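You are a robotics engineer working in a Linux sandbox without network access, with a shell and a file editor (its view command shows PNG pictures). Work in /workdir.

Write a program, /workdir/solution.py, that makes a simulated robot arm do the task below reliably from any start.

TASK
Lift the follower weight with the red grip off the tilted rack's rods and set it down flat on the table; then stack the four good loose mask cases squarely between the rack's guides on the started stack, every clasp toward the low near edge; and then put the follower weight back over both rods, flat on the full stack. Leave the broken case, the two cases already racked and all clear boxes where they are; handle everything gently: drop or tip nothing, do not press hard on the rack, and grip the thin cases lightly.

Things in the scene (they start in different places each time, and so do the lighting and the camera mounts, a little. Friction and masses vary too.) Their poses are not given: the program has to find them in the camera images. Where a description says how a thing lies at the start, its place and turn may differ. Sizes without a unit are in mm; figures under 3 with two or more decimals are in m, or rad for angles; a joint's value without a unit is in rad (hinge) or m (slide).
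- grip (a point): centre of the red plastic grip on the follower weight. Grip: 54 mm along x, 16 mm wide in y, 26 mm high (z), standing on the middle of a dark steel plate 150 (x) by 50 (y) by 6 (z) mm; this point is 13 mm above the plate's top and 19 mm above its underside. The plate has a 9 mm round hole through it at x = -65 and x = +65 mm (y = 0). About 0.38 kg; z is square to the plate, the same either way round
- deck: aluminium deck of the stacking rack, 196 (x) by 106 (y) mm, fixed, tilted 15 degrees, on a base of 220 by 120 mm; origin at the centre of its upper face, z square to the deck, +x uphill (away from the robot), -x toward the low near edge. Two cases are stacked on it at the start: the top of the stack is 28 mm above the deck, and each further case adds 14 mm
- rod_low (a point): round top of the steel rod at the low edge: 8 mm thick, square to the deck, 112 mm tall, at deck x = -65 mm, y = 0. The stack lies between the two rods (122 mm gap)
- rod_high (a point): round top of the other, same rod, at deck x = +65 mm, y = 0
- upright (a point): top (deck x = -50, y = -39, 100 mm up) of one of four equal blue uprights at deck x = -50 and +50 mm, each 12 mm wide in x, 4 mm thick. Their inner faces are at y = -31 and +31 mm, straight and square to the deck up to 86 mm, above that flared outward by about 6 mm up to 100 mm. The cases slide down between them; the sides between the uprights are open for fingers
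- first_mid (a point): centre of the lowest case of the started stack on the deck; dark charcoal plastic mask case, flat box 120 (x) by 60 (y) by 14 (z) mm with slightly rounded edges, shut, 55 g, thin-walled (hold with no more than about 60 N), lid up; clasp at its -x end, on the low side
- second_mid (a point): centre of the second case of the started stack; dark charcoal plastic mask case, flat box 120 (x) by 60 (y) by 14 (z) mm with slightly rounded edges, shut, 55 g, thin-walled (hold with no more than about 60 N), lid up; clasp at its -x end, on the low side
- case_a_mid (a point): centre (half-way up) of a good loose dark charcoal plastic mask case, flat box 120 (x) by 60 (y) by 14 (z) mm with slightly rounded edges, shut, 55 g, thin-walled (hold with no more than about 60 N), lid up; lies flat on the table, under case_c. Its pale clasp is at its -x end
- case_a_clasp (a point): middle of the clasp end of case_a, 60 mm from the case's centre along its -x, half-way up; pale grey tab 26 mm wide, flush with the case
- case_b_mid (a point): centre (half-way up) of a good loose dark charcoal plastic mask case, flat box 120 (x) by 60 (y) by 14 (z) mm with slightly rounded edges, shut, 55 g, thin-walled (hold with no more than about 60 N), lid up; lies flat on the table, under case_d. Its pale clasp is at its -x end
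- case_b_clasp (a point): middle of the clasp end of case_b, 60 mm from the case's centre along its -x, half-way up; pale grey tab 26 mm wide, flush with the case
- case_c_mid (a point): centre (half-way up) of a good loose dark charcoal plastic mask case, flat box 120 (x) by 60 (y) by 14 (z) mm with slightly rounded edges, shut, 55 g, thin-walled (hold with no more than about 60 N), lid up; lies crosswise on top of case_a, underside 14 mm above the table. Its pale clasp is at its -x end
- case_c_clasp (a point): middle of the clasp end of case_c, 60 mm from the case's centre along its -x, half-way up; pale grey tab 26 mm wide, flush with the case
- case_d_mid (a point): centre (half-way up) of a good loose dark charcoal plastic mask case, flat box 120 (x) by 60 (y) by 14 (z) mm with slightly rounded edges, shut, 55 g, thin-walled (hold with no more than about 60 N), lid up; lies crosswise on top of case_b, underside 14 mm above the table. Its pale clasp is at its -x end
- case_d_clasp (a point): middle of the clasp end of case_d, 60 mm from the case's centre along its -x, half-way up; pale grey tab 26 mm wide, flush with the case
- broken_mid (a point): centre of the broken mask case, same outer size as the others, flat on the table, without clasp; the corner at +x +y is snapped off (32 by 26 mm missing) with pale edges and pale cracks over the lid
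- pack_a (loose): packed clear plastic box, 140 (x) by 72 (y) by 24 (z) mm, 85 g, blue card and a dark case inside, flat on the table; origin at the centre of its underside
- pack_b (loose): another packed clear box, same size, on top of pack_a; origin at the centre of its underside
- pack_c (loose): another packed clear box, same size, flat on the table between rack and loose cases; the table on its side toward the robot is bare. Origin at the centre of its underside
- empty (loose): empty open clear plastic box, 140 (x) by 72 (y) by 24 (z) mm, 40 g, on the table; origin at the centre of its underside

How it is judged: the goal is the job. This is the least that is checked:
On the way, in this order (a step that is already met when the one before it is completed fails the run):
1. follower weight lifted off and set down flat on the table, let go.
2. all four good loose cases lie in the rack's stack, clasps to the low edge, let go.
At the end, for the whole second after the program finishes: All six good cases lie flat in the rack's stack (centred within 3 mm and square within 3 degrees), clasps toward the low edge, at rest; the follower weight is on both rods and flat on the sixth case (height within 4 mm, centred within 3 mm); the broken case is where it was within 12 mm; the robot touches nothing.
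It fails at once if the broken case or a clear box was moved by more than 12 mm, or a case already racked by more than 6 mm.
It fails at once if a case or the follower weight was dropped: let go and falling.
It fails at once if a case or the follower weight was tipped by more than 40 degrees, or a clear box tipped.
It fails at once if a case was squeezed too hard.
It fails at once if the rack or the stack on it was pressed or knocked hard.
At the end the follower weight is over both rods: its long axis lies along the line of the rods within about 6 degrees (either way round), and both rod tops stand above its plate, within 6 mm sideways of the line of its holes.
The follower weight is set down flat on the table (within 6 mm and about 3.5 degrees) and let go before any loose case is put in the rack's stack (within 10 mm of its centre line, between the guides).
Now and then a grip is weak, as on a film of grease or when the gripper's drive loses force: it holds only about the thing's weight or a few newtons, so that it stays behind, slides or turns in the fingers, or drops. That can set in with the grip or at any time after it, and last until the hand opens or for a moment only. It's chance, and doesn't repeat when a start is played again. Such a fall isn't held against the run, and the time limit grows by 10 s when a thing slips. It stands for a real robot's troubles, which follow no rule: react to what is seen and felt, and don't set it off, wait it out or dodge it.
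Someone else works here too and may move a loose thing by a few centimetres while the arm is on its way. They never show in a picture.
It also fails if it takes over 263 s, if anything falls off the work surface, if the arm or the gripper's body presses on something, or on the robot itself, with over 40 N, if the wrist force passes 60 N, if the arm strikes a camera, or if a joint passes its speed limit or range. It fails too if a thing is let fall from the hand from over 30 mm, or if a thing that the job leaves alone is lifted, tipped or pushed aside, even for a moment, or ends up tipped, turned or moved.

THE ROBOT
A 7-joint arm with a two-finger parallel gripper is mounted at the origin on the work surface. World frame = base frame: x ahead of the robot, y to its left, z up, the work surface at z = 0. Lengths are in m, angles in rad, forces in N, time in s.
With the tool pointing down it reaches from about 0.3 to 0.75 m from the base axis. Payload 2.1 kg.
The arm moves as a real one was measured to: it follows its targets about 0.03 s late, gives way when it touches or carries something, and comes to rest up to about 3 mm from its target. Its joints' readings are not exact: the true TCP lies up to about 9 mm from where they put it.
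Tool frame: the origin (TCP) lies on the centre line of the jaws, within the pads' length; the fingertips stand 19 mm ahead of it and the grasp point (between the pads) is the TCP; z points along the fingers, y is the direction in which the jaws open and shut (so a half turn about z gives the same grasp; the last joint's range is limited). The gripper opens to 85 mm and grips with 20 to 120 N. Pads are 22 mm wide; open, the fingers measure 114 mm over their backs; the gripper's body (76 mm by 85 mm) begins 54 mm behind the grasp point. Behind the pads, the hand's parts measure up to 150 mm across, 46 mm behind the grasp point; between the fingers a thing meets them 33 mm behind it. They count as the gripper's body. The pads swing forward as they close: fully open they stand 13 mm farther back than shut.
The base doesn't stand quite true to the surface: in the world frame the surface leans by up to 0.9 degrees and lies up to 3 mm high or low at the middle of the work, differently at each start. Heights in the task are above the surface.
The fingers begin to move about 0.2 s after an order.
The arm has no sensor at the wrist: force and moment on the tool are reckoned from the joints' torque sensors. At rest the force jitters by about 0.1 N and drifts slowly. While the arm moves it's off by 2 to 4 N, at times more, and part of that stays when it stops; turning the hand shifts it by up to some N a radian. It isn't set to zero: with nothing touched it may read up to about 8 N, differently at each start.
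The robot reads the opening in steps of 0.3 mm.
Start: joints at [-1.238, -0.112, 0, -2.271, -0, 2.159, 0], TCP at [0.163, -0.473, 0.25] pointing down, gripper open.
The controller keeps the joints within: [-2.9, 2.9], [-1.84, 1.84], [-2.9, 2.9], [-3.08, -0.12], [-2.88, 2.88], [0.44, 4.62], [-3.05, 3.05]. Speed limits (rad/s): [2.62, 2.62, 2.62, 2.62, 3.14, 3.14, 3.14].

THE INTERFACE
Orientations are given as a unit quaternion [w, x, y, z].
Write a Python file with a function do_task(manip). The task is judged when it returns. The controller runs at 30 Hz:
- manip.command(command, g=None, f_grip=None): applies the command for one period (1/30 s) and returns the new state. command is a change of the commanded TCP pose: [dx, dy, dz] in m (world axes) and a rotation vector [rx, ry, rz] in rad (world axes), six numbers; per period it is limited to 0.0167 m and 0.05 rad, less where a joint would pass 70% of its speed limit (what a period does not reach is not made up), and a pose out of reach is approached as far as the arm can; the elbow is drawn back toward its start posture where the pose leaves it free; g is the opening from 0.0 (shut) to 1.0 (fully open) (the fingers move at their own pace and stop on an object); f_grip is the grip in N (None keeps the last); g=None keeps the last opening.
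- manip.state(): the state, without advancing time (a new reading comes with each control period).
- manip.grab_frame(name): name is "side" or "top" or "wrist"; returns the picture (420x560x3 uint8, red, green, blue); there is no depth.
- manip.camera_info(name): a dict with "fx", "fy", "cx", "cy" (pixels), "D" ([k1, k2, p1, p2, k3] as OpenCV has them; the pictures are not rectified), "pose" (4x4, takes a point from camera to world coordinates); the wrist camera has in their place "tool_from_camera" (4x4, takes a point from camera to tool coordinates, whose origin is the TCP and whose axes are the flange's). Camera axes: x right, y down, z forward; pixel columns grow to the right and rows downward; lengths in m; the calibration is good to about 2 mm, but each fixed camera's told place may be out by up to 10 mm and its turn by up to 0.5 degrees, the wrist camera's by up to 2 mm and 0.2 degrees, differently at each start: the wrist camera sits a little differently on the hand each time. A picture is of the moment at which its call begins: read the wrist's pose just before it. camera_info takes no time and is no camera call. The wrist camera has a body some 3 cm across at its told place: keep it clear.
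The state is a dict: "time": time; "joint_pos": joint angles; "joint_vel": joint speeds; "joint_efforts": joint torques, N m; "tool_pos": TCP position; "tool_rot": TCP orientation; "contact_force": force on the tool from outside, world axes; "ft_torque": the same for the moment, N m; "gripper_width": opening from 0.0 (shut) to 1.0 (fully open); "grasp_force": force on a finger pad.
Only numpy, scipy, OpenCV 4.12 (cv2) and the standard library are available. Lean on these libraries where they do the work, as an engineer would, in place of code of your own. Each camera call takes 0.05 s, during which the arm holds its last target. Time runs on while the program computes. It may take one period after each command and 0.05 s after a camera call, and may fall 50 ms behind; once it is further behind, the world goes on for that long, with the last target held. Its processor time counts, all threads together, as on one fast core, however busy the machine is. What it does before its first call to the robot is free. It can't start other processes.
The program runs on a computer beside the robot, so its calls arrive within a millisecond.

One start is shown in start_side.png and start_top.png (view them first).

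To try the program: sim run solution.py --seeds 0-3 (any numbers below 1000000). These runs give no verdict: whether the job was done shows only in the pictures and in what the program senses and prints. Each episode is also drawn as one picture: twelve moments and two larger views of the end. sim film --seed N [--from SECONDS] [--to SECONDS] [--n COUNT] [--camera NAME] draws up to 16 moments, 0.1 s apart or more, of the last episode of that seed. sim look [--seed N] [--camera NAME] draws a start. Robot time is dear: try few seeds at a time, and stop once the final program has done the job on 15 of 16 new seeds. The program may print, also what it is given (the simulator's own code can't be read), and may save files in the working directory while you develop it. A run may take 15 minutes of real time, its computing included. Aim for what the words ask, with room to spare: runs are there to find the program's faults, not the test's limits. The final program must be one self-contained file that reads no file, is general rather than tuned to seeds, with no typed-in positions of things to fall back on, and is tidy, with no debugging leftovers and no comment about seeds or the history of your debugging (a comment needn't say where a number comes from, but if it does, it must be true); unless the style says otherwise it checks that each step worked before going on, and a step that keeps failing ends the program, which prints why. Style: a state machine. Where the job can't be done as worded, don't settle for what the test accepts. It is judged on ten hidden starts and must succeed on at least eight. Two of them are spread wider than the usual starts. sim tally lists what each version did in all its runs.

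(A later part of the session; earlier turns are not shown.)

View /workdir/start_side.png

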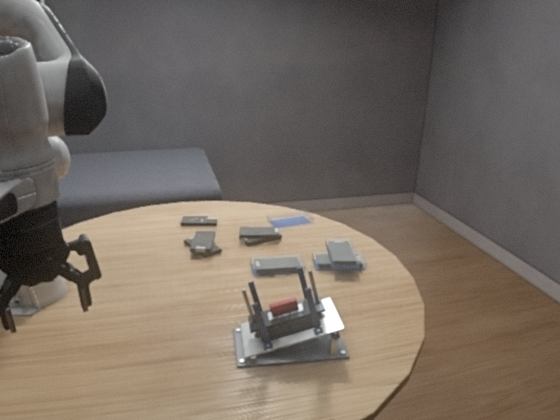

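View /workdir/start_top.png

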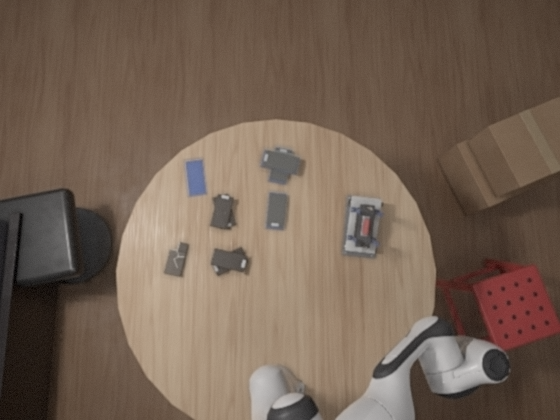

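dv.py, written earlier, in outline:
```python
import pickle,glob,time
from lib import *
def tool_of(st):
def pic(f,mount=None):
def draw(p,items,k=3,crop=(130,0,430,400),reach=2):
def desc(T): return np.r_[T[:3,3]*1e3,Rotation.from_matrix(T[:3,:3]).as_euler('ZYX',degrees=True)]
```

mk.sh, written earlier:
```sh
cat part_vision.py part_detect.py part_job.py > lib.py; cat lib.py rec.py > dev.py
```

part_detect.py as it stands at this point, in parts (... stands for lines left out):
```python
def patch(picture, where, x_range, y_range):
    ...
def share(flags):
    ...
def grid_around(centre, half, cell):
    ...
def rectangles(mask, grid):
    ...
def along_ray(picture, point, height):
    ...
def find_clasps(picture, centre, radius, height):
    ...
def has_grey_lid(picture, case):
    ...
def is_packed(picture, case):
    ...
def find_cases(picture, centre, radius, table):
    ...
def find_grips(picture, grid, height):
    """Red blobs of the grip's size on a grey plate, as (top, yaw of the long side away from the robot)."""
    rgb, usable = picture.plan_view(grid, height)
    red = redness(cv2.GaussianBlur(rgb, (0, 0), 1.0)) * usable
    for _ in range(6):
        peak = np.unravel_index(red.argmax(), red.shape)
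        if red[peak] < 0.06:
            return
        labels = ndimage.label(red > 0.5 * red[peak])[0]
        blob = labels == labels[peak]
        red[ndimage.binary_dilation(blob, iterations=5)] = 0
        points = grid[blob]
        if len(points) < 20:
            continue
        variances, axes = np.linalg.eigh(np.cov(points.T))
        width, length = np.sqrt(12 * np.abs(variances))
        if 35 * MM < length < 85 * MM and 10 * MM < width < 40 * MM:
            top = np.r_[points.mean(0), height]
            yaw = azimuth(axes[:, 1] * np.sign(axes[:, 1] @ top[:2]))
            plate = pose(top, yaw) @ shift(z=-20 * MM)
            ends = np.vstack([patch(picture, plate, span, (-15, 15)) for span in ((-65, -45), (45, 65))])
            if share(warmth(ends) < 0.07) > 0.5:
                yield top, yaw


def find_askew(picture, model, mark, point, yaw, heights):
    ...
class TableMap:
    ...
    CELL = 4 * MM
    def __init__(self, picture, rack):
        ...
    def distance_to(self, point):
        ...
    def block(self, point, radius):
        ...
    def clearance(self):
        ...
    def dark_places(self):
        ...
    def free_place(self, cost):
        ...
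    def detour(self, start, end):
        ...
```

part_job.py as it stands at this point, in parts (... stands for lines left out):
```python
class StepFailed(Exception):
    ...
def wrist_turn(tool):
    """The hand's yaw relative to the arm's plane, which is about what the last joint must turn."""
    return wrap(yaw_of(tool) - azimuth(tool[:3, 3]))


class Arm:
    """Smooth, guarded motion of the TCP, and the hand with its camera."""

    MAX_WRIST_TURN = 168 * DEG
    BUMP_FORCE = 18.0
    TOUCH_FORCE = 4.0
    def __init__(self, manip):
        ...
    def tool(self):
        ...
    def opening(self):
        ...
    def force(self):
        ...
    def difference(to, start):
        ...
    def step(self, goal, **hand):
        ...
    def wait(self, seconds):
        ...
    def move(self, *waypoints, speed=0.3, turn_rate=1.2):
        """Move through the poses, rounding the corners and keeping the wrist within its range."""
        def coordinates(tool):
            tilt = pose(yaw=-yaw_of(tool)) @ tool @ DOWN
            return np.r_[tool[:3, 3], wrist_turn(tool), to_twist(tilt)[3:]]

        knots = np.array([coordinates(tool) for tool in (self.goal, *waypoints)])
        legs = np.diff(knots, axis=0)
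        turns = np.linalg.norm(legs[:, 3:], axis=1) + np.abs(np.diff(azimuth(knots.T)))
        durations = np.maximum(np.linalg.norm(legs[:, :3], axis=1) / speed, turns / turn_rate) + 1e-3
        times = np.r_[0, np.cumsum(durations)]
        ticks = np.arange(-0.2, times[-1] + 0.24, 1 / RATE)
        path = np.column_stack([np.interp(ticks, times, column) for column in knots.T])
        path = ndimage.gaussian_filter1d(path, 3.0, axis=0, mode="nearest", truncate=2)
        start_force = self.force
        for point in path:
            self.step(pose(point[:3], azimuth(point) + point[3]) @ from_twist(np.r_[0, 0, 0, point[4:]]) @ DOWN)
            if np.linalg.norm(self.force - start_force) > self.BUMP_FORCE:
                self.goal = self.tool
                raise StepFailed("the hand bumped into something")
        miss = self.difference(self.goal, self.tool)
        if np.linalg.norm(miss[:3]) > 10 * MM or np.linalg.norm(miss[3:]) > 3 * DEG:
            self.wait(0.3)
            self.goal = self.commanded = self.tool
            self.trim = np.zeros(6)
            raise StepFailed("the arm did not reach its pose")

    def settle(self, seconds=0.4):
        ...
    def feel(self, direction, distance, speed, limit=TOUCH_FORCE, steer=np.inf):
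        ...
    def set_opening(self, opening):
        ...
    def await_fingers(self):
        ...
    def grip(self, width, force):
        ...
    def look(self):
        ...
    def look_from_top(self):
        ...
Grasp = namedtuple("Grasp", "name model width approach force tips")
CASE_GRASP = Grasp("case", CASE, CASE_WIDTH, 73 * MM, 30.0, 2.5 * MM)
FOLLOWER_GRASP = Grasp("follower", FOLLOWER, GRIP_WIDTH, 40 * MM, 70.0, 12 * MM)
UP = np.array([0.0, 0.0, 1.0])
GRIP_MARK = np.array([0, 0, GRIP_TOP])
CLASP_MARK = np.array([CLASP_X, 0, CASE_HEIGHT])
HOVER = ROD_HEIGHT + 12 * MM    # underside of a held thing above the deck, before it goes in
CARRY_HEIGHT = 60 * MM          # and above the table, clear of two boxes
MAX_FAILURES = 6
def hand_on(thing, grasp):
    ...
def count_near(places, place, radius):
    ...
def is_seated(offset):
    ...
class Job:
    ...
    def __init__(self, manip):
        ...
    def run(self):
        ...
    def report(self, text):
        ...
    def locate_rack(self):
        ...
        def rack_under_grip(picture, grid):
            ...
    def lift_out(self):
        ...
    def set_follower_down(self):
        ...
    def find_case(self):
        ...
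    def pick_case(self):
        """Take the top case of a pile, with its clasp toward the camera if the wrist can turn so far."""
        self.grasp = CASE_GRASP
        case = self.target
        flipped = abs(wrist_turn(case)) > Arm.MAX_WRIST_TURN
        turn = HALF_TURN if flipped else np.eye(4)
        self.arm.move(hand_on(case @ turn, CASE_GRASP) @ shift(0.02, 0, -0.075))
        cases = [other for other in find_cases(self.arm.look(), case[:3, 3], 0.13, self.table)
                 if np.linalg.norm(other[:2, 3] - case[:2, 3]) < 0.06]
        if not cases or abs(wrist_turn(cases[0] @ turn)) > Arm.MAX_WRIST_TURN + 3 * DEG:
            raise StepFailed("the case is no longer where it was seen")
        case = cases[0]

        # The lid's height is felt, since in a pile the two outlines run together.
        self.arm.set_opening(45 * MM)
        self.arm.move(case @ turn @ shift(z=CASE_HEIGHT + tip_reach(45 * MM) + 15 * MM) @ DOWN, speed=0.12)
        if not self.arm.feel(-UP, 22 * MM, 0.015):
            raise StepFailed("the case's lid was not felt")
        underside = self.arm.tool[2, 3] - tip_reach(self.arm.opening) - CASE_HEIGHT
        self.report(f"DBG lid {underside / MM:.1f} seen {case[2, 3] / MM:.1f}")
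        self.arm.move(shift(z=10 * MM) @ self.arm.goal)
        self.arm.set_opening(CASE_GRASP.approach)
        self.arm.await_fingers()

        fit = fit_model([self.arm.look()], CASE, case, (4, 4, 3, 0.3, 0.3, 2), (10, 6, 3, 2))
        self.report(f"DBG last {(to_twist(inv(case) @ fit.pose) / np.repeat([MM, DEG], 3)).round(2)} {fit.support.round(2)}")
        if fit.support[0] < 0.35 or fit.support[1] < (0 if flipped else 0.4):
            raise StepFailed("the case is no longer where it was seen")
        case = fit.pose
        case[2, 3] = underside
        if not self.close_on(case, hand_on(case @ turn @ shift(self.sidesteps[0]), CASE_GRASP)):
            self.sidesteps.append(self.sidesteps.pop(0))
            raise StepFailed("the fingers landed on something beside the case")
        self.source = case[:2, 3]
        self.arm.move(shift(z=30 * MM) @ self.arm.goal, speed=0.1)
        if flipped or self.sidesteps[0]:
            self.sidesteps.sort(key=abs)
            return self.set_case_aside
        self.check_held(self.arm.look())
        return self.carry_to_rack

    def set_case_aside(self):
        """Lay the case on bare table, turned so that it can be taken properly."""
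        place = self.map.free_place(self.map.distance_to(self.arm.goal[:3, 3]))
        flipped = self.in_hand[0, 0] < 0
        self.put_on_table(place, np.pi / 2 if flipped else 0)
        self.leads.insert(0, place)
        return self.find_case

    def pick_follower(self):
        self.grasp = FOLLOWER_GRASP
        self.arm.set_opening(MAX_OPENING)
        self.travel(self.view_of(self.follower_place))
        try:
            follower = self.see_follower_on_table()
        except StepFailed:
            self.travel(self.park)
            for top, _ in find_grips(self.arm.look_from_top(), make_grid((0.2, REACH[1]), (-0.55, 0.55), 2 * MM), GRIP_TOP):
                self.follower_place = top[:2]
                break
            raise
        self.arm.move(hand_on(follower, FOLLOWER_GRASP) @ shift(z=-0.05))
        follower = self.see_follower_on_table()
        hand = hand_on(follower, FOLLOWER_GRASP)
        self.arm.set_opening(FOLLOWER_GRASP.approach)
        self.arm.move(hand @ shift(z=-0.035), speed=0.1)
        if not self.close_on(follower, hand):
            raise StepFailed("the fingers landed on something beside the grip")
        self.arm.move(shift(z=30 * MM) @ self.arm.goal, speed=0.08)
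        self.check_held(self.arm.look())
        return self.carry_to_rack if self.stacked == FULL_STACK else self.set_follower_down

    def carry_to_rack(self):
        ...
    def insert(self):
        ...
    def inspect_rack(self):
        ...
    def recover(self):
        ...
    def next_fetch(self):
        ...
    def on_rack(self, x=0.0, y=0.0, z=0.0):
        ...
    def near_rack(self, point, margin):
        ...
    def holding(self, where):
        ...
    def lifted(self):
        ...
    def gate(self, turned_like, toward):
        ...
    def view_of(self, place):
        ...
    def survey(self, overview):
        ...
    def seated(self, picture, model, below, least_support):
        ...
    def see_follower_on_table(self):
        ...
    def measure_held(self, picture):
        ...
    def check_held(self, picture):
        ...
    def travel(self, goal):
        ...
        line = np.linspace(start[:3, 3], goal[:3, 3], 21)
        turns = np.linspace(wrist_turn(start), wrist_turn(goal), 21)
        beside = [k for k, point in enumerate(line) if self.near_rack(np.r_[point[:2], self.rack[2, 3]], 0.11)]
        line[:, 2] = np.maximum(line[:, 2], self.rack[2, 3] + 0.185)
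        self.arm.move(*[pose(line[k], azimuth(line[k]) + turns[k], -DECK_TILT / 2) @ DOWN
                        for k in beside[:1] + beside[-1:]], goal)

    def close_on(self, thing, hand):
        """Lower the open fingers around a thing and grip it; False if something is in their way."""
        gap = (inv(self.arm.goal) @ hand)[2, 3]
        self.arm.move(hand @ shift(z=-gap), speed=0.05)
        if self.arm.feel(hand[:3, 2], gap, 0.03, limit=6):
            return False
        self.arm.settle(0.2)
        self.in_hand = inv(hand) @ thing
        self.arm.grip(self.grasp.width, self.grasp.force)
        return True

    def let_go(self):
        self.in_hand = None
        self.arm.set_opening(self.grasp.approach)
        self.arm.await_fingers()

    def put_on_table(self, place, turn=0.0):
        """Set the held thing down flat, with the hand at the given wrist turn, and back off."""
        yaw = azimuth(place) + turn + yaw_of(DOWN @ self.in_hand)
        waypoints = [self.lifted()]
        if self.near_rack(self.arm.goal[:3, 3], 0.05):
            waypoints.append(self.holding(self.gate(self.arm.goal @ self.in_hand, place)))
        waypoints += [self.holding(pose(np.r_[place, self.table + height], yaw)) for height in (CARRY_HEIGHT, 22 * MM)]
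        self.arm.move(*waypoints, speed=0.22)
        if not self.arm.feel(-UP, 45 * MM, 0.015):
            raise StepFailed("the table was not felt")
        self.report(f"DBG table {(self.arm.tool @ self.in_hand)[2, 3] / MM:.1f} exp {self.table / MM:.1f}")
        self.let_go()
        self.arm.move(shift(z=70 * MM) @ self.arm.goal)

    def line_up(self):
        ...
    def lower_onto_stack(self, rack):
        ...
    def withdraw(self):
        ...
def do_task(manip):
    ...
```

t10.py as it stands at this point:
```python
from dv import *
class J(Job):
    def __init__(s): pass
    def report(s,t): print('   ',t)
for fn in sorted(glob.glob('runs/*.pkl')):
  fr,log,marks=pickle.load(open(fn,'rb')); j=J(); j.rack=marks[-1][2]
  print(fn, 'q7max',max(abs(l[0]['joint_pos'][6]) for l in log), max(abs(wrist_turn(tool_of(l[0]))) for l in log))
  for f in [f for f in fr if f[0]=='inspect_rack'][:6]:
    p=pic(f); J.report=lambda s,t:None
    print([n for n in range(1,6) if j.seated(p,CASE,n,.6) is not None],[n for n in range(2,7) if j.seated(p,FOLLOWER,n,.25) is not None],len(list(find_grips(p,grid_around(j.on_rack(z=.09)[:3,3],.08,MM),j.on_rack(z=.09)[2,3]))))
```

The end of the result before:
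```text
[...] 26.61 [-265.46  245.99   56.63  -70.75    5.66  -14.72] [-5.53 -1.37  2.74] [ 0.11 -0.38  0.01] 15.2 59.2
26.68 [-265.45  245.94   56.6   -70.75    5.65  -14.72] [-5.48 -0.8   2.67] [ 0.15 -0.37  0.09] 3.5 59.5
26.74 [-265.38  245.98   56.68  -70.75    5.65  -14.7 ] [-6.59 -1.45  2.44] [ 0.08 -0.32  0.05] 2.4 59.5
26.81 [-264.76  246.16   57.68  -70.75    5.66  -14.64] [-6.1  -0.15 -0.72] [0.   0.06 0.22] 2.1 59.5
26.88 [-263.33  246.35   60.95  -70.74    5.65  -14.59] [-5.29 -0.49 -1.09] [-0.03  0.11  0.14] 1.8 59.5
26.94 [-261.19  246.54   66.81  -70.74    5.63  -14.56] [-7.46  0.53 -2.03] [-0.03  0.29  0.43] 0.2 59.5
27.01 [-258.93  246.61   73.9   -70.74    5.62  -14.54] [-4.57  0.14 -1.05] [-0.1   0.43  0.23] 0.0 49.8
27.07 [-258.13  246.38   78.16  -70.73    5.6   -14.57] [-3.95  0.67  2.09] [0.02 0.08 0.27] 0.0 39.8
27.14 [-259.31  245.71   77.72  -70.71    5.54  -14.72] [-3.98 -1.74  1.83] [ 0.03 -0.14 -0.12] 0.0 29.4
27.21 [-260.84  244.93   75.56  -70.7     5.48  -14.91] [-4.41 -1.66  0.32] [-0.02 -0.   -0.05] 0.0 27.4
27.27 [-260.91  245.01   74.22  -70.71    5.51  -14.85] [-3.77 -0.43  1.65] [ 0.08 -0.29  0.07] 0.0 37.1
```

```bash
cd /workdir; sed -i 's/share(warmth(ends) < 0.07) > 0.5/share(warmth(ends) < 0.07) > 0.65/' part_detect.py; sh mk.sh; sim run dev.py --seeds 2,13,32,35 > o.txt; grep -E "^seed|peaks|failed|giving|done|saved|aside|Error|Trace|short|DBG last" o.txt | grep -v drawn
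```

```text
seed 2: ran (120.14 s, 1.66 s of it while the program computed)
  peaks (forces smoothed over 0.04 s; joint_speed as a share of its limit): {'wrist_N': 8.46, 'joint_speed': 0.42}
      23.6 s  DBG last [ 0.62  1.09  0.74 -0.05 -0.17 -0.25] [0.94 1.  ]
      34.8 s  DBG short -0.9
      45.8 s  DBG last [-0.15  0.04  0.35 -0.01  0.23 -0.06] [0.97 1.  ]
      57.8 s  DBG short -0.8
      68.0 s  DBG last [ 1.44 -0.92  0.43 -0.01 -0.03  0.03] [0.93 1.  ]
      79.5 s  DBG short -0.4
      90.6 s  DBG last [-0.16  0.34  0.77  0.01  0.21  0.36] [0.96 1.  ]
     102.2 s  DBG short -1.0
     116.8 s  DBG short 1.3
     118.7 s  done
    saved runs/85447.pkl
seed 13: ran (151.51 s, 2.06 s of it while the program computed)
  peaks (forces smoothed over 0.04 s; joint_speed as a share of its limit): {'wrist_N': 8.84, 'joint_speed': 0.44}
      24.7 s  DBG last [-1.19 -0.5  -0.01  0.03 -0.09 -0.19] [0.95 1.  ]
      27.6 s  set_case_aside
      40.2 s  DBG last [-0.16  0.54  0.42 -0.05  0.32  0.07] [0.98 1.  ]
      51.4 s  DBG short -0.0
      61.9 s  DBG last [ 1.04  0.36  0.45  0.02  0.11 -0.13] [0.98 1.  ]
      73.5 s  DBG short -0.9
      83.7 s  DBG last [-1.84 -0.15 -0.01  0.    0.06 -0.27] [0.97 1.  ]
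      86.6 s  set_case_aside
      98.7 s  DBG last [0.26 0.74 0.81 0.02 0.18 0.07] [0.9 1. ]
     110.1 s  DBG short -0.7
     122.4 s  DBG last [ 0.52 -1.1   0.16  0.01 -0.02 -0.09] [0.99 1.  ]
     133.6 s  DBG short -0.6
     148.1 s  DBG short 1.2
     150.0 s  done
    saved runs/24841.pkl
seed 32: ran (135.59 s, 1.88 s of it while the program computed)
  peaks (forces smoothed over 0.04 s; joint_speed as a share of its limit): {'wrist_N': 7.92, 'joint_speed': 0.46}
      25.0 s  DBG last [ 0.37 -1.12  1.19  0.    0.1  -0.23] [0.96 1.  ]
      37.0 s  DBG short -0.1
      47.2 s  DBG last [0.1  0.65 0.16 0.03 0.08 0.03] [1. 1.]
      58.4 s  DBG short -0.7
      68.0 s  DBG last [-2.01 -0.41 -0.37  0.05  0.16  0.33] [0.89 1.  ]
      70.9 s  set_case_aside
      83.8 s  DBG last [ 0.29  0.77  0.05  0.04 -0.01  0.1 ] [0.9 1. ]
      95.1 s  DBG short -0.6
     106.9 s  DBG last [ 0.95 -0.39  0.62 -0.03  0.05  0.08] [0.91 1.  ]
     117.7 s  DBG short -0.4
     132.2 s  DBG short 1.4
     134.1 s  done
    saved runs/13954.pkl
seed 35: ran (130.38 s, 1.88 s of it while the program computed)
  peaks (forces smoothed over 0.04 s; joint_speed as a share of its limit): {'wrist_N': 7.73, 'joint_speed': 0.47}
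      25.6 s  DBG last [-0.2  -0.61  0.53 -0.08 -0.06 -0.45] [0.93 1.  ]
      28.1 s  pick_case failed: it slipped out of the fingers
      38.9 s  DBG last [-0.15 -0.31  0.3  -0.04  0.02 -0.34] [0.97 1.  ]
      51.4 s  DBG short -0.5
      60.5 s  DBG last [ 1.09 -0.12  0.22 -0.06 -0.02  0.09] [0.9 1. ]
      71.2 s  DBG short -0.6
      79.9 s  DBG last [ 0.9   0.81  0.79 -0.06 -0.15 -0.27] [0.95 1.  ]
      90.2 s  DBG short -0.0
     101.0 s  DBG last [-0.35  0.49  0.49  0.03  0.17  0.19] [0.98 1.  ]
     112.2 s  DBG short -0.8
     127.0 s  DBG short 1.2
     128.9 s  done
    saved runs/97119.pkl
```

```bash
cd /workdir; cat > inj.py <<'E'

_step = Arm.step
_rep0 = Job.report
PLAN = __PLAN__
S = dict(state='', t0=0, n={}, open=0)
def _rep(self, text):
    if not text.startswith('DBG') and ' ' not in text:
        S.update(state=text, t0=self.arm.state['time']); S['n'][text] = S['n'].get(text, 0) + 1
    _rep0(self, text)
def _st(self, goal, **hand):
    for p in list(PLAN):
        if S['state'] == p[0] and S['n'][p[0]] == p[1] and self.state['time'] > S['t0'] + p[2]:
            PLAN.remove(p); hand = dict(g=(self.opening + .006) / .085); S['open'] = 8; print('INJECT', p, self.tool[:3, 3])
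    if S['open']:
        S['open'] -= 1
        if not S['open']: hand = dict(g=0.)
    _step(self, goal, **hand)
Arm.step = _st; Job.report = _rep
E
sed "s/__PLAN__/[('carry_to_rack',1,0.7)]/" inj.py > i.py; cat lib.py i.py rec.py > dev2.py; sim run dev2.py --seeds 2 | grep -v DBG | head -40
```

```text
seed 2: ran (139.67 s, 1.38 s of it while the program computed)
  peaks (forces smoothed over 0.04 s; joint_speed as a share of its limit): {'wrist_N': 8.03, 'joint_speed': 0.42}
  printed:
       0.0 s  locate_rack
       3.7 s  lift_out
      10.3 s  set_follower_down
      16.1 s  find_case
      19.0 s  pick_case
      26.4 s  carry_to_rack
    INJECT ('carry_to_rack', 1, 0.7) [0.45839554 0.04635153 0.0785365 ]
      27.6 s  carry_to_rack failed: it slipped out of the fingers
      27.6 s  recover
      28.8 s  find_case
      29.5 s  pick_case
      36.8 s  carry_to_rack
      38.7 s  insert
      46.0 s  inspect_rack
      46.8 s  find_case
      49.9 s  pick_case
      59.1 s  carry_to_rack
      63.0 s  insert
      69.8 s  inspect_rack
      70.5 s  find_case
      76.1 s  pick_case
      83.8 s  carry_to_rack
      87.5 s  insert
      93.9 s  inspect_rack
      94.6 s  find_case
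      97.6 s  pick_case
     106.4 s  carry_to_rack
     110.4 s  insert
     116.3 s  inspect_rack
     117.0 s  pick_follower
     123.4 s  pick_follower failed: it slipped out of the fingers
     123.4 s  recover
     124.7 s  pick_follower
     130.6 s  carry_to_rack
     132.5 s  insert
     137.5 s  inspect_rack
     138.2 s  done
```

```bash
cd /workdir; sed "s/__PLAN__/[('lift_out',1,4.8),('insert',1,0.0),('insert',2,2.6),('carry_to_rack',3,2.9),('insert',5,0.0)]/" inj.py > i.py; cat lib.py i.py rec.py > dev2.py; sim run dev2.py --seeds 2 > o1.txt &
sed "s/__PLAN__/[('set_follower_down',1,0.35),('carry_to_rack',1,1.5)]/" inj.py > i3.py; cat lib.py i3.py rec.py > dev3.py; wait; sim run dev3.py --seeds 6 > o2.txt;  grep -vE "DBG (held|last|lid|cases|rack)" o1.txt o2.txt -h
```

```text
seed 2: ran (53.87 s, 1.53 s of it while the program computed)
  peaks (forces smoothed over 0.04 s; joint_speed as a share of its limit): {'wrist_N': 8.05, 'joint_speed': 0.65}
  printed:
       0.0 s  locate_rack
       3.7 s  lift_out
    INJECT ('lift_out', 1, 4.8) [ 0.51625926 -0.30209391  0.12824521]
       9.1 s  lift_out failed: it slipped out of the fingers
       9.1 s  recover
      10.4 s  inspect_rack
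      11.1 s  DBG seated 2 [-0.49  0.46  0.87  0.08  0.11 -0.01] [0.39 1.  ]
      11.1 s  lift_out
      17.6 s  set_follower_down
      21.4 s  DBG table -1.8 exp -0.5
      23.4 s  DBG on table [ 298.1 -392.1   -2.1] 0.3
      23.4 s  find_case
      26.3 s  pick_case
      33.7 s  carry_to_rack
      36.2 s  insert
    INJECT ('insert', 1, 0.0) [ 0.50357459 -0.29382506  0.18236682]
      36.6 s  insert failed: the case is not seen in the hand
      36.6 s  recover
      37.1 s  recover failed: it slipped out of the fingers
      37.1 s  recover
      38.5 s  inspect_rack
      39.2 s  DBG seated 2 [ -0.73   0.46 -15.01  -0.06   0.24  -0.25] [0.43 0.16]
      39.2 s  DBG seated 1 [-0.6   0.38 -1.74 -0.06 -0.   -0.21] [0.43 0.2 ]
      39.2 s  lift_out
      46.4 s  set_case_aside
      48.7 s  set_case_aside failed: the arm did not reach its pose
      48.7 s  recover
      48.7 s  set_case_aside
      49.2 s  set_case_aside failed: the hand bumped into something
      49.2 s  recover
      49.2 s  set_case_aside
      49.2 s  set_case_aside failed: the hand bumped into something
      49.2 s  recover
      49.2 s  set_case_aside
      51.1 s  DBG table 3.8 exp -0.5
      52.6 s  set_case_aside failed: the arm did not reach its pose
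      52.6 s  giving up after 6 failures without progress
    saved runs/85447.pkl
seed 2 drawn, picture: /workdir/pics/film_25_2.png
1 run
seed 6: ran (26.04 s, 0.42 s of it while the program computed)
  peaks (forces smoothed over 0.04 s; joint_speed as a share of its limit): {'wrist_N': 44.85, 'joint_speed': 0.3}
  printed:
       0.0 s  locate_rack
       3.8 s  lift_out
      10.4 s  set_follower_down
    INJECT ('set_follower_down', 1, 0.35) [ 0.51565734 -0.27043576  0.20633256]
      11.3 s  set_follower_down failed: it slipped out of the fingers
      11.3 s  recover
      12.4 s  inspect_rack
      13.7 s  DBG seated 2 [ -0.07   0.19 -15.41   0.01   0.28  -0.04] [0.86 1.  ]
      13.7 s  DBG seated 1 [-0.05  0.2  -1.58  0.02  0.18 -0.04] [0.87 1.  ]
      13.7 s  pick_follower
      15.1 s  DBG on table [ 444.6 -343.     6.9] 0.2
      16.0 s  pick_follower failed: the hand bumped into something
      16.0 s  recover
      16.0 s  recover failed: the hand bumped into something
      16.0 s  recover
      16.5 s  inspect_rack
      18.1 s  DBG seated 2 [ -0.07   0.16 -15.4   -0.     0.3    0.04] [0.85 1.  ]
      18.1 s  DBG seated 1 [-0.04  0.17 -1.59  0.01  0.21  0.04] [0.85 1.  ]
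      18.1 s  pick_follower
      19.5 s  DBG on table [ 444.5 -343.1    7. ] 0.2
      20.4 s  pick_follower failed: the hand bumped into something
      20.4 s  recover
      20.4 s  recover failed: the hand bumped into something
      20.4 s  recover
      20.9 s  inspect_rack
      22.5 s  DBG seated 2 [ -0.11   0.17 -15.52  -0.02   0.39   0.02] [0.86 1.  ]
      22.5 s  DBG seated 1 [-0.09  0.17 -1.69 -0.02  0.28  0.01] [0.86 1.  ]
      22.5 s  pick_follower
      23.9 s  DBG on table [ 444.6 -343.1    7. ] 0.2
      24.7 s  pick_follower failed: the hand bumped into something
      24.7 s  giving up after 6 failures without progress
    saved runs/92047.pkl
seed 6 drawn, picture: /workdir/pics/film_26_6.png
1 run
```

```bash
cd /workdir; sim film --seed 2 --from 36.2 --to 52 --n 12 --camera wrist; sim film --seed 6 --from 10.6 --to 16.2 --n 8 --camera side; sim film --seed 6 --from 15 --to 16.2 --n 4 --camera wrist; python3 - <<'E'
from dv import *
fr,log,marks=pickle.load(open('runs/85447.pkl','rb'))
for l in log:
    s=l[0]
    if 46.3<s['time'] and round(s['time']*30)%8==0: print('%.2f'%s['time'],desc(tool_of(s)@DOWN),s['joint_pos'],s['contact_force'])
for m in marks[-14:-12]: print(m[1],desc(DOWN@m[3]) if m[3] is not None else 0)
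E
grep -A3 "39.2 s  lift" o1.txt
```

```text
picture: /workdir/pics/part_1_2.png
picture: /workdir/pics/part_2_6.png
picture: /workdir/pics/part_3_6.png
46.67 [ 488.4  -269.3   217.94   -1.88  -13.65   -9.24] [-0.48 -0.05 -0.02 -2.39 -0.08  2.62 -0.38] [ 1.59 -1.59 -4.4 ]
46.93 [ 458.31 -225.54  215.13   -2.23  -13.67   -9.09] [-0.47 -0.17  0.02 -2.54 -0.1   2.64 -0.3 ] [ 1.06 -1.92 -4.91]
47.20 [ 424.63 -179.    209.88   -2.12  -13.73   -9.16] [-0.44 -0.32  0.06 -2.7  -0.11  2.66 -0.23] [ 0.25  0.06 -4.96]
47.47 [ 398.55 -144.5   182.18   -4.63  -17.54   -7.49] [-0.41 -0.38  0.08 -2.87 -0.07  2.82 -0.17] [-0.62 -1.12 -3.46]
47.73 [ 380.78 -120.95  130.08   -9.3   -24.61   -4.11] [-0.36 -0.27  0.06 -3.05 -0.01  3.21 -0.11] [-0.07 -0.54 -3.55]
48.00 [ 378.73 -103.06   73.7   -13.7   -30.59   -0.98] [-0.21  0.09 -0.05 -3.08  0.    3.7  -0.02] [ 0.71  0.47 -5.28]
48.27 [374.55 -98.41  31.62 -14.58 -32.34  -0.31] [-0.21  0.37 -0.04 -3.03 -0.01  3.96  0.02] [ 0.17 -0.68 -5.91]
48.53 [376.76 -98.85  31.92 -14.58 -32.62  -0.3 ] [-0.21  0.37 -0.04 -3.02 -0.01  3.97  0.02] [-0.97 -1.38 -4.02]
48.80 [376.54 -98.79  31.84 -14.57 -32.59  -0.3 ] [-0.21  0.37 -0.04 -3.02 -0.01  3.97  0.02] [-0.28 -1.24 -4.61]
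49.07 [377.83 -98.17  50.89 -14.75 -32.92  -0.06] [-0.21  0.27 -0.04 -3.06 -0.01  3.9   0.02] [ 0.27 -0.16 -7.06]
49.33 [383.38 -96.22  63.54 -14.39 -32.83   0.23] [-0.19  0.2  -0.06 -3.06 -0.02  3.83  0.02] [-1.8  0.2 -5.4]
49.60 [374.41 -92.37  58.46 -14.07 -32.5    0.17] [-0.17  0.22 -0.07 -3.08 -0.03  3.86  0.03] [ 0.77  0.06 -2.36]
49.87 [370.56 -91.89  27.56 -13.97 -32.54  -0.01] [-0.17  0.4  -0.08 -3.03 -0.03  4.    0.04] [-1.44 -0.16 -4.93]
50.13 [366.63 -89.91  30.18 -13.96 -32.43   0.11] [-0.17  0.39 -0.07 -3.05 -0.03  4.    0.04] [-0.39  0.44 -4.8 ]
50.40 [367.23 -90.07  25.79 -13.93 -32.76   0.09] [-0.17  0.42 -0.07 -3.04 -0.03  4.03  0.04] [-0.71  0.58 -3.59]
50.67 [366.43 -89.83  22.21 -13.94 -32.78   0.04] [-0.17  0.44 -0.07 -3.04 -0.03  4.05  0.04] [ 0.3  -0.69 -4.4 ]
50.93 [367.14 -90.04  18.18 -13.94 -32.79   0.03] [-0.17  0.46 -0.07 -3.03 -0.03  4.06  0.04] [-0.25  0.84 -2.8 ]
51.20 [366.83 -89.9   16.67 -13.95 -33.02   0.04] [-0.17  0.47 -0.07 -3.02 -0.03  4.07  0.04] [-3.31  1.74  0.62]
51.47 [367.39 -90.04  16.42 -13.95 -33.05   0.04] [-0.17  0.48 -0.07 -3.02 -0.03  4.07  0.04] [ 0.64  0.15 -2.35]
51.73 [367.67 -90.07  16.8  -13.95 -33.08   0.04] [-0.17  0.47 -0.07 -3.02 -0.03  4.07  0.04] [-1.28 -0.02 -4.21]
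52.00 [375.34 -93.99  58.65 -13.88 -33.56  -0.26] [-0.1   0.24 -0.15 -3.08 -0.04  3.9   0.05] [-1.97  0.21 -4.54]
52.27 [384.34 -94.74  76.19 -14.03 -32.7   -0.05] [ 0.16  0.13 -0.42 -3.08 -0.08  3.77  0.09] [ 1.05 -0.26 -4.89]
52.53 [383.92 -94.48  75.1  -13.97 -32.79  -0.09] [ 0.18  0.14 -0.44 -3.08 -0.09  3.78  0.1 ] [ 0.02 -0.6  -4.38]
inspect_rack 0
lift_out 0
      39.2 s  lift_out
      46.4 s  DBG held [-0.85 -0.24  1.19 -0.18 32.79 -0.53] [0.87 1.  ] w 58.9 f 36
      46.4 s  set_case_aside
      48.7 s  set_case_aside failed: the arm did not reach its pose
```

View /workdir/pics/part_1_2.png

View /workdir/pics/part_2_6.png

View /workdir/pics/part_3_6.png

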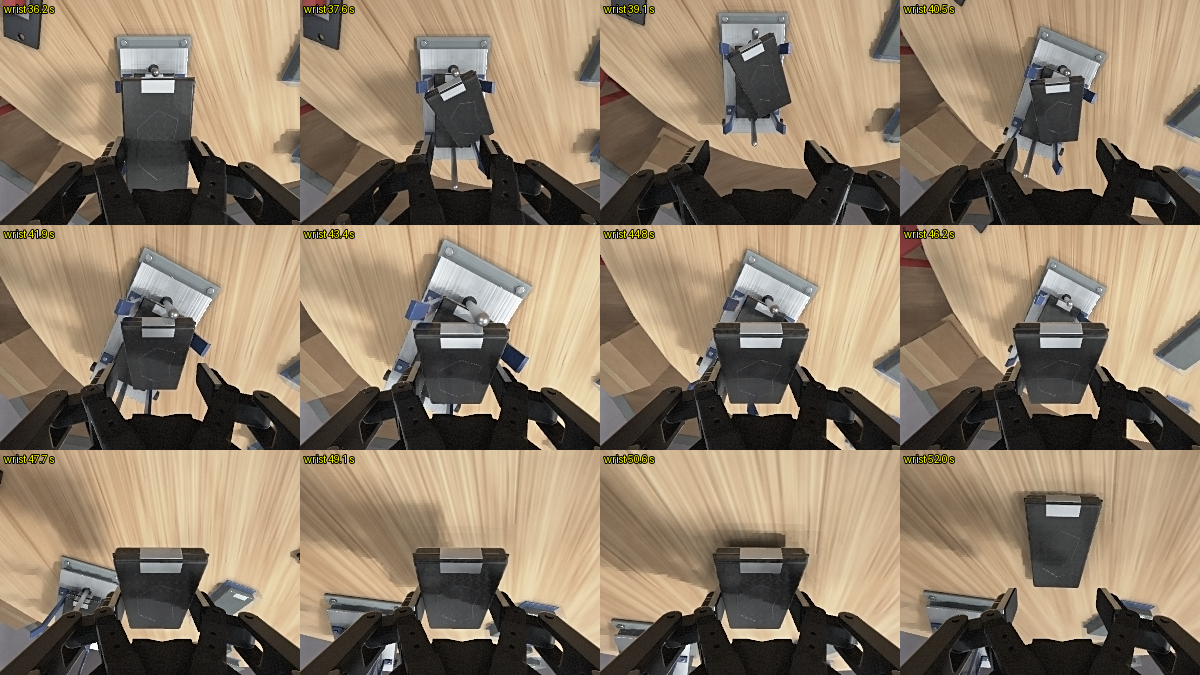

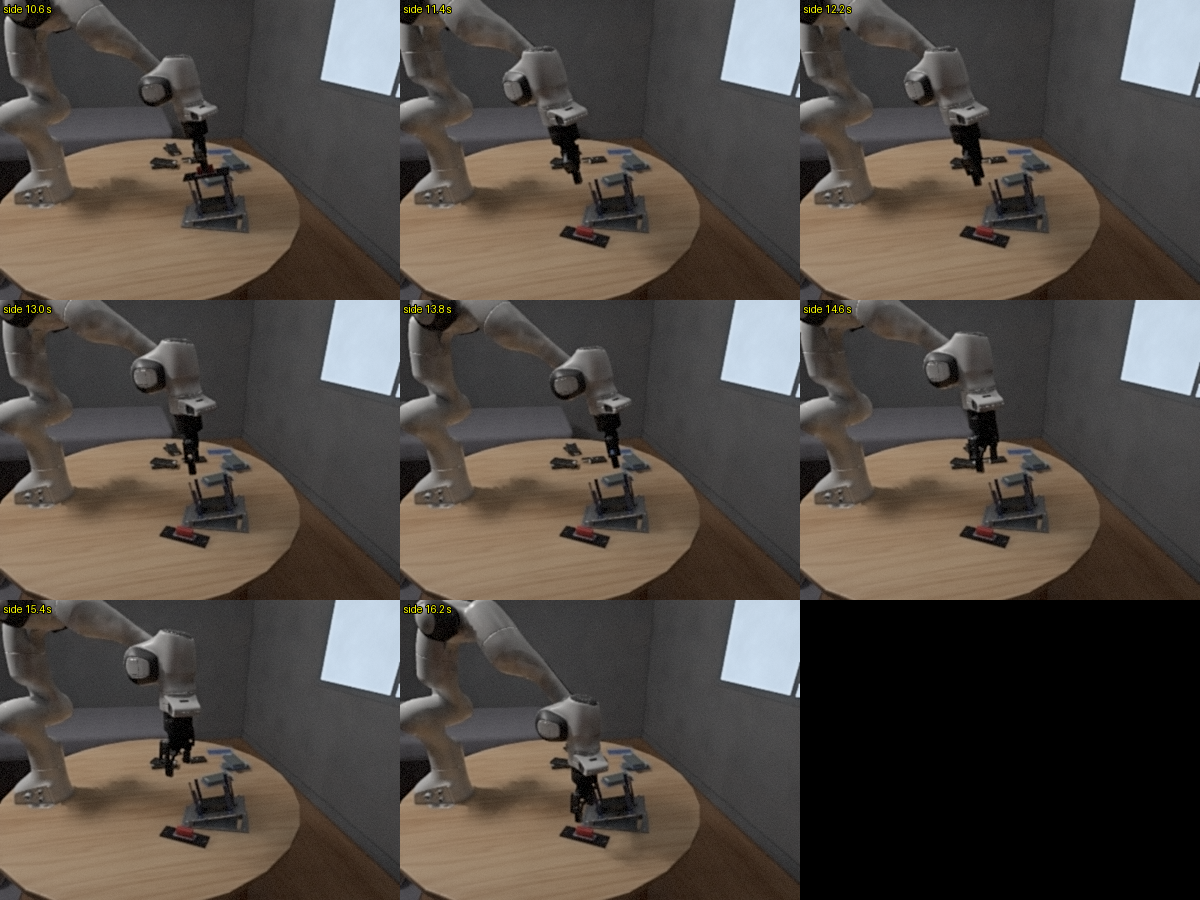

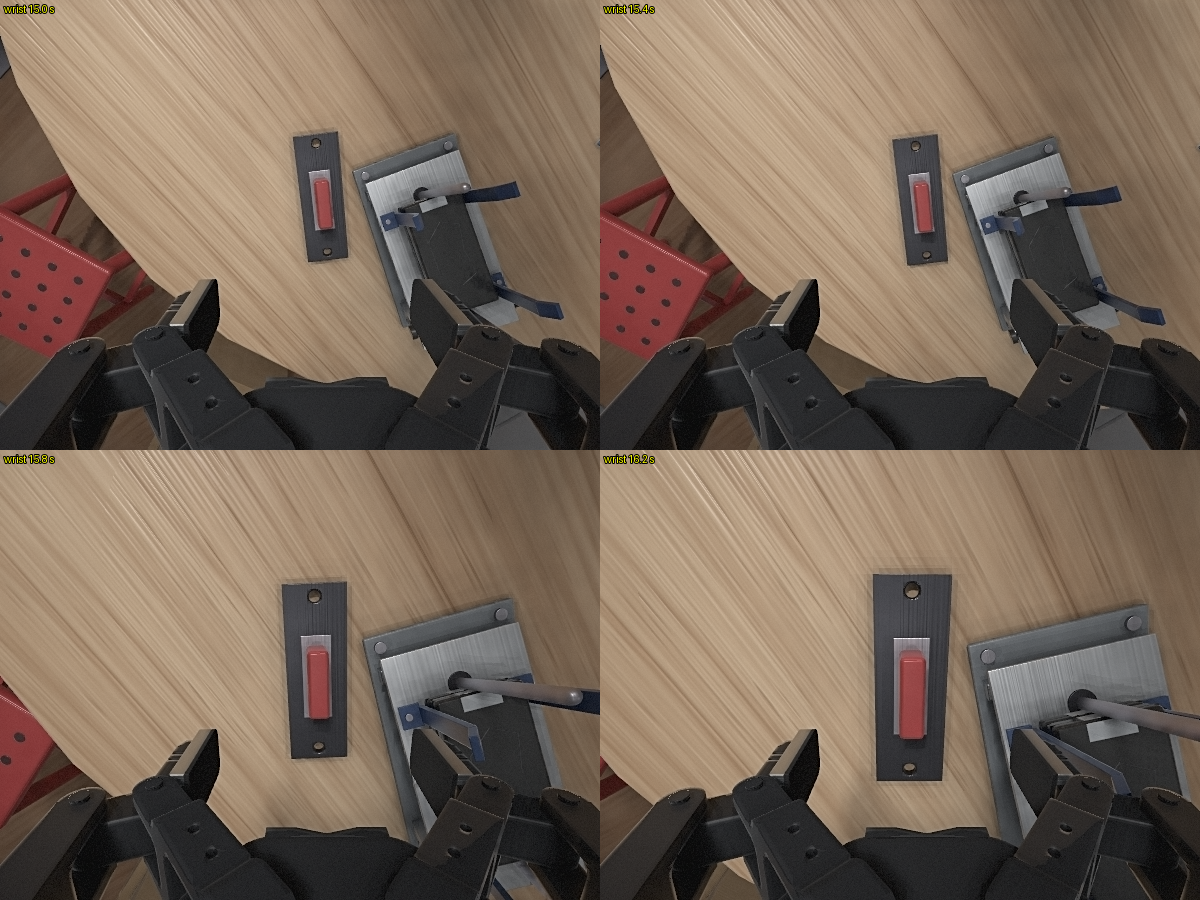

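```bash
cd /workdir; python3 - <<'E'
s=open('part_job.py').read()
def rep(a,b):
    global s
    assert s.count(a)==1,a
    s=s.replace(a,b)
rep('''        start_force = self.force
        for point in path:
            self.step(pose(point[:3], azimuth(point) + point[3]) @ from_twist(np.r_[0, 0, 0, point[4:]]) @ DOWN)
            if np.linalg.norm(self.force - start_force) > self.BUMP_FORCE:
                self.goal = self.tool
                raise''','''        start_force, passed = self.force, []
        for point in path:
            passed.append(self.goal)
            self.step(pose(point[:3], azimuth(point) + point[3]) @ from_twist(np.r_[0, 0, 0, point[4:]]) @ DOWN)
            if np.linalg.norm(self.force - start_force) > self.BUMP_FORCE:
                for goal in reversed(passed[-10:]):
                    self.step(goal)
                self.wait(0.3)
                raise''')
rep('''        place = self.map.free_place(self.map.distance_to(self.arm.goal[:3, 3]))
        flipped = self.in_hand[0, 0] < 0
        self.put_on_table(place, np.pi / 2 if flipped else 0)
''','''        place = self.map.free_place(self.map.distance_to(self.arm.goal[:3, 3]))
        self.put_on_table(place)
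''')
rep('''    def put_on_table(self, place, turn=0.0):
        """Set the held thing down flat, with the hand at the given wrist turn, and back off."""
        yaw = azimuth(place) + turn + yaw_of(DOWN @ self.in_hand)
''','''    def put_on_table(self, place):
        """Set the held thing down flat, and back off.

        A thing held back to front or aslant goes down crosswise: the wrist can then
        take it the right way round, and the leaning hand does not fold up the elbow.
        """
        held = DOWN @ self.in_hand
        yaw = azimuth(place) + yaw_of(held) + (np.pi / 2 if held[0, 0] < np.cos(10 * DEG) else 0)
''')
rep('''        self.arm.move(hand_on(follower, FOLLOWER_GRASP) @ shift(z=-0.05))
        follower = self.see_follower_on_table()
        hand = hand_on(follower, FOLLOWER_GRASP)
        self.arm.set_opening(FOLLOWER_GRASP.approach)
        self.arm.move(hand @ shift(z=-0.035), speed=0.1)
        if not self.close_on(follower, hand):
''','''        self.arm.set_opening(FOLLOWER_GRASP.approach)
        self.descend_to(hand_on(follower, FOLLOWER_GRASP) @ shift(z=-0.05))
        follower = self.see_follower_on_table()
        if not self.close_on(follower, hand_on(follower, FOLLOWER_GRASP)):
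''')
rep("self.arm.move(hand_on(case @ turn, CASE_GRASP) @ shift(0.02, 0, -0.075))","self.descend_to(hand_on(case @ turn, CASE_GRASP) @ shift(0.02, 0, -0.075))")
rep("self.arm.move(case @ turn @ shift(z=CASE_HEIGHT + tip_reach(45 * MM) + 15 * MM) @ DOWN, speed=0.12)","self.descend_to(case @ turn @ shift(z=CASE_HEIGHT + tip_reach(45 * MM) + 15 * MM) @ DOWN, speed=0.12)")
rep('''    def close_on(self''','''    def descend_to(self, goal, speed=0.3):
        """Go down toward a thing on the table; straight and slowly if it lies close by the rack."""
        if self.near_rack(goal[:3, 3], 0.09):
            self.arm.move(shift(z=self.arm.goal[2, 3] - goal[2, 3]) @ goal)
            speed = 0.04
        self.arm.move(goal, speed=speed)

    def close_on(self''')
rep("BUMP_FORCE = 18.0","BUMP_FORCE = 15.0")
open('part_job.py','w').write(s)
E
sh mk.sh; cat > t12.py <<'E'
from dv import *
class A: pass
class J(Job):
    def __init__(s): pass
    def report(s,t): print('   ',t)
fr,log,marks=pickle.load(open('runs/85447.pkl','rb'))
f=[f for f in fr if abs(f[2]['time']-46.35)<.2][0]; p=pic(f); j=J(); j.arm=A(); j.arm.tool=p.tool; j.arm.opening=.059; j.arm.state=f[2]; j.grasp=CASE_GRASP; j.in_hand=inv(hand_on(np.eye(4),CASE_GRASP))
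t=time.time(); j.measure_held(p); print(time.time()-t)
for fn in sorted(glob.glob('runs/*.pkl')):
  fr,log,marks=pickle.load(open(fn,'rb')); F=np.array([l[0]['contact_force'] for l in log]); T=np.array([l[0]['time'] for l in log]); Q=np.array([l[0]['joint_pos'] for l in log])
  out={}
  for a,b in zip(marks,marks[1:]):
    k=(T>a[0])&(T<=b[0])
    if k.sum()>3 and a[1] in('find_case','carry_to_rack','set_case_aside','inspect_rack'): out[a[1]]=max(out.get(a[1],0),round(float(np.linalg.norm(F[k]-F[k][0],axis=1).max()),1))
  print(fn,out,Q[:,3].min().round(2),abs(Q[:,6]).max().round(2))
E
python3 t12.py
sed "s/__PLAN__/[('insert',1,0.0),('insert',3,2.6),('insert',6,0.0)]/" inj.py > i.py; cat lib.py i.py rec.py > dev2.py; sim run dev2.py --seeds 2 > o1.txt
sed "s/__PLAN__/[('set_follower_down',1,0.35),('carry_to_rack',1,2.8)]/" inj.py > i3.py; cat lib.py i3.py rec.py > dev3.py;  sim run dev3.py --seeds 6 > o2.txt;  grep -vE "DBG (held|last|lid|cases|rack)" o1.txt o2.txt -h
```

```text
    DBG held [-0.86 -0.25  1.22 -0.2  32.8  -0.54] [0.87 1.  ] w 59.0 f 36
1.113473892211914
runs/13954.pkl {'find_case': 6.9, 'carry_to_rack': 5.7, 'inspect_rack': 4.9, 'set_case_aside': 11.4} -2.83 1.87
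runs/24841.pkl {'find_case': 7.1, 'set_case_aside': 9.3, 'carry_to_rack': 6.2, 'inspect_rack': 4.5} -2.81 1.73
runs/65245.pkl {'find_case': 6.5, 'carry_to_rack': 7.6, 'inspect_rack': 5.1} -2.82 2.52
runs/66439.pkl {'inspect_rack': 6.6, 'find_case': 7.9, 'carry_to_rack': 11.5} -2.86 2.22
runs/72433.pkl {'find_case': 5.9, 'carry_to_rack': 5.9, 'inspect_rack': 5.1} -2.76 2.13
runs/78873.pkl {'find_case': 6.0, 'carry_to_rack': 8.3, 'inspect_rack': 5.1} -2.88 1.73
runs/85447.pkl {'inspect_rack': 4.9, 'find_case': 6.2, 'carry_to_rack': 5.6, 'set_case_aside': 22.0} -3.08 0.5
runs/92047.pkl {'inspect_rack': 6.3} -2.38 0.5
runs/93253.pkl {'find_case': 5.7, 'carry_to_rack': 8.4, 'inspect_rack': 5.6} -2.5 2.49
runs/97119.pkl {'find_case': 5.1, 'carry_to_rack': 5.9, 'inspect_rack': 4.6} -2.66 2.83
seed 2: ran (212.44 s, 3.04 s of it while the program computed)
  peaks (forces smoothed over 0.04 s; joint_speed as a share of its limit): {'wrist_N': 11.76, 'joint_speed': 0.71}
  printed:
       0.0 s  locate_rack
       3.7 s  lift_out
      10.3 s  set_follower_down
      14.2 s  DBG table -2.0 exp -0.5
      16.2 s  DBG on table [ 298.  -392.    -2.4] 0.2
      16.2 s  find_case
      19.0 s  pick_case
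      26.4 s  carry_to_rack
      28.9 s  insert
    INJECT ('insert', 1, 0.0) [ 0.50367207 -0.29372027  0.18245066]
      29.3 s  insert failed: the case is not seen in the hand
      29.3 s  recover
      29.7 s  recover failed: it slipped out of the fingers
      29.7 s  recover
      31.1 s  inspect_rack
      31.8 s  DBG seated 2 [-3.93  1.02 -5.72 -0.16 -0.07  0.01] [0.37 0.09]
      31.8 s  DBG seated 1 [-0.93  0.29 -0.6  -0.12 -0.01 -0.04] [0.45 0.  ]
      31.8 s  lift_out
      38.9 s  set_case_aside
      43.3 s  DBG table 2.1 exp -0.5
      44.5 s  find_case
      46.6 s  pick_case
      55.0 s  carry_to_rack
      57.8 s  insert
      63.1 s  DBG short 2.1
      64.8 s  inspect_rack
      65.5 s  DBG seated 2 [-0.2   0.41 -2.44  0.01  0.52 -0.12] [0.88 1.  ]
      65.5 s  find_case
      71.1 s  pick_case
      76.9 s  pick_case failed: the hand bumped into something
      76.9 s  recover
      77.8 s  find_case
      80.6 s  pick_case
      86.3 s  pick_case failed: the hand bumped into something
      86.3 s  recover
      87.2 s  find_case
      90.0 s  pick_case
      99.1 s  carry_to_rack
     102.9 s  insert
    INJECT ('insert', 3, 2.6) [ 0.50682696 -0.29650834  0.16377358]
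     106.1 s  insert failed: it slipped out of the fingers
     106.1 s  recover
     107.5 s  inspect_rack
     108.3 s  DBG seated 3 [-0.24 -0.16 -1.8   0.13  0.81  0.37] [0.92 1.  ]
     108.3 s  find_case
     112.7 s  pick_case
     120.5 s  carry_to_rack
     124.2 s  insert
     129.0 s  DBG short -0.3
     130.4 s  inspect_rack
     131.2 s  DBG seated 4 [-0.17  0.8  -1.12 -0.16  1.09  0.1 ] [0.83 1.  ]
     131.2 s  find_case
     134.2 s  pick_case
     142.9 s  carry_to_rack
     146.9 s  insert
     147.3 s  insert failed: the case has slid in the fingers
     147.3 s  recover
     147.8 s  set_case_aside
     151.6 s  DBG table -1.8 exp -0.5
     152.8 s  find_case
     153.6 s  pick_case
     160.8 s  carry_to_rack
     162.6 s  insert
    INJECT ('insert', 6, 0.0) [ 0.50376346 -0.29524037  0.18275118]
     163.0 s  insert failed: the case is not seen in the hand
     163.0 s  recover
     163.6 s  recover failed: it slipped out of the fingers
     163.6 s  recover
     165.0 s  inspect_rack
     165.7 s  DBG seated 5 [-1.86  0.19  8.42  0.05  0.39  3.33] [0.44 0.28]
     165.7 s  DBG seated 4 [-0.84 -1.97 -0.19  0.28  0.2   1.02] [0.26 0.  ]
     165.7 s  lift_out
     171.4 s  set_case_aside
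     175.9 s  DBG table 0.7 exp -0.5
     177.1 s  find_case
     179.0 s  pick_case
     187.2 s  carry_to_rack
     190.1 s  insert
     194.5 s  DBG short -1.5
     195.8 s  inspect_rack
     196.6 s  DBG seated 5 [-0.23  0.24 -2.   -0.06  0.32 -0.05] [0.88 1.  ]
     196.6 s  pick_follower
     198.3 s  DBG on table [ 298.  -391.8   -2.2] 0.1
     199.2 s  DBG on table [ 297.8 -391.6   -1.8] 0.3
     203.2 s  carry_to_rack
     205.1 s  insert
     209.0 s  DBG short 1.2
     210.2 s  inspect_rack
     210.9 s  DBG seated 6 [-0.23  0.43  0.79  0.2   0.33 -0.  ] [0.46 0.98]
     210.9 s  done
    saved runs/85447.pkl
seed 2 drawn, picture: /workdir/pics/film_27_2.png
1 run
seed 6: ran (160.7 s, 0.92 s of it while the program computed)
  peaks (forces smoothed over 0.04 s; joint_speed as a share of its limit): {'wrist_N': 7.43, 'joint_speed': 0.43}
  printed:
       0.0 s  locate_rack
       3.7 s  lift_out
       8.4 s  lift_out failed: it slipped out of the fingers
       8.4 s  recover
       9.9 s  inspect_rack
      10.6 s  DBG seated 2 [-0.28  0.1   1.02  0.37 -0.26 -0.07] [0.37 0.98]
      10.6 s  lift_out
      17.0 s  set_follower_down
    INJECT ('set_follower_down', 1, 0.35) [ 0.5154447  -0.27017559  0.20654501]
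      17.9 s  set_follower_down failed: it slipped out of the fingers
      17.9 s  recover
      19.0 s  inspect_rack
      20.3 s  DBG seated 2 [ -0.11   0.24 -15.75  -0.03   0.48  -0.06] [0.9 1. ]
      20.3 s  DBG seated 1 [-0.1   0.25 -1.93 -0.02  0.39 -0.06] [0.89 1.  ]
      20.3 s  pick_follower
      21.7 s  DBG on table [ 445.4 -342.4    6.8] 0.2
      27.4 s  DBG on table [ 445.6 -341.8    8.3] 0.4
      31.4 s  set_follower_down
      34.9 s  DBG table 9.5 exp 6.4
      36.9 s  DBG on table [ 361.9 -424.3    9.2] 0.2
      36.9 s  find_case
      40.5 s  pick_case
      49.4 s  carry_to_rack
    INJECT ('carry_to_rack', 1, 2.8) [ 0.40419329 -0.01656049  0.18437226]
      52.7 s  carry_to_rack failed: it slipped out of the fingers
      52.7 s  recover
      53.9 s  inspect_rack
      55.2 s  DBG seated 2 [ -0.03   0.73 -15.4   -0.03   0.37  -0.1 ] [0.88 1.  ]
      55.2 s  DBG seated 1 [-0.02  0.74 -1.58 -0.02  0.27 -0.11] [0.86 1.  ]
      55.2 s  find_case
      56.6 s  pick_case
      69.4 s  carry_to_rack
      71.2 s  insert
      76.7 s  DBG short -0.3
      78.4 s  inspect_rack
      79.1 s  DBG seated 2 [-0.03 -0.26 -1.87  0.06 -0.15 -0.07] [0.88 1.  ]
      79.1 s  find_case
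      82.9 s  pick_case
      91.0 s  carry_to_rack
      94.8 s  insert
     100.1 s  DBG short -0.2
     101.7 s  inspect_rack
     102.4 s  DBG seated 3 [-0.03 -0.11 -1.8   0.    0.31 -0.09] [0.83 1.  ]
     102.4 s  find_case
     106.5 s  pick_case
     115.5 s  carry_to_rack
     119.2 s  insert
     124.2 s  DBG short -2.9
     125.7 s  inspect_rack
     126.4 s  DBG seated 4 [-0.    0.08 -1.09 -0.02  0.23 -0.11] [0.85 1.  ]
     126.4 s  find_case
     128.8 s  pick_case
     136.1 s  carry_to_rack
     138.5 s  insert
     142.9 s  DBG short -0.7
     144.3 s  inspect_rack
     145.1 s  DBG seated 5 [-0.07  0.26 -1.62  0.03 -0.14  0.  ] [0.88 1.  ]
     145.1 s  pick_follower
     146.7 s  DBG on table [ 361.9 -424.5    8.4] 0.2
     147.7 s  DBG on table [ 362.  -424.1    9.2] 0.1
     151.6 s  carry_to_rack
     153.5 s  insert
     157.3 s  DBG short 1.6
     158.5 s  inspect_rack
     159.2 s  DBG seated 6 [-0.37  0.24  0.86  0.4  -0.43 -0.02] [0.38 1.  ]
     159.2 s  done
    saved runs/92047.pkl
seed 6 drawn, picture: /workdir/pics/film_28_6.png
1 run
```

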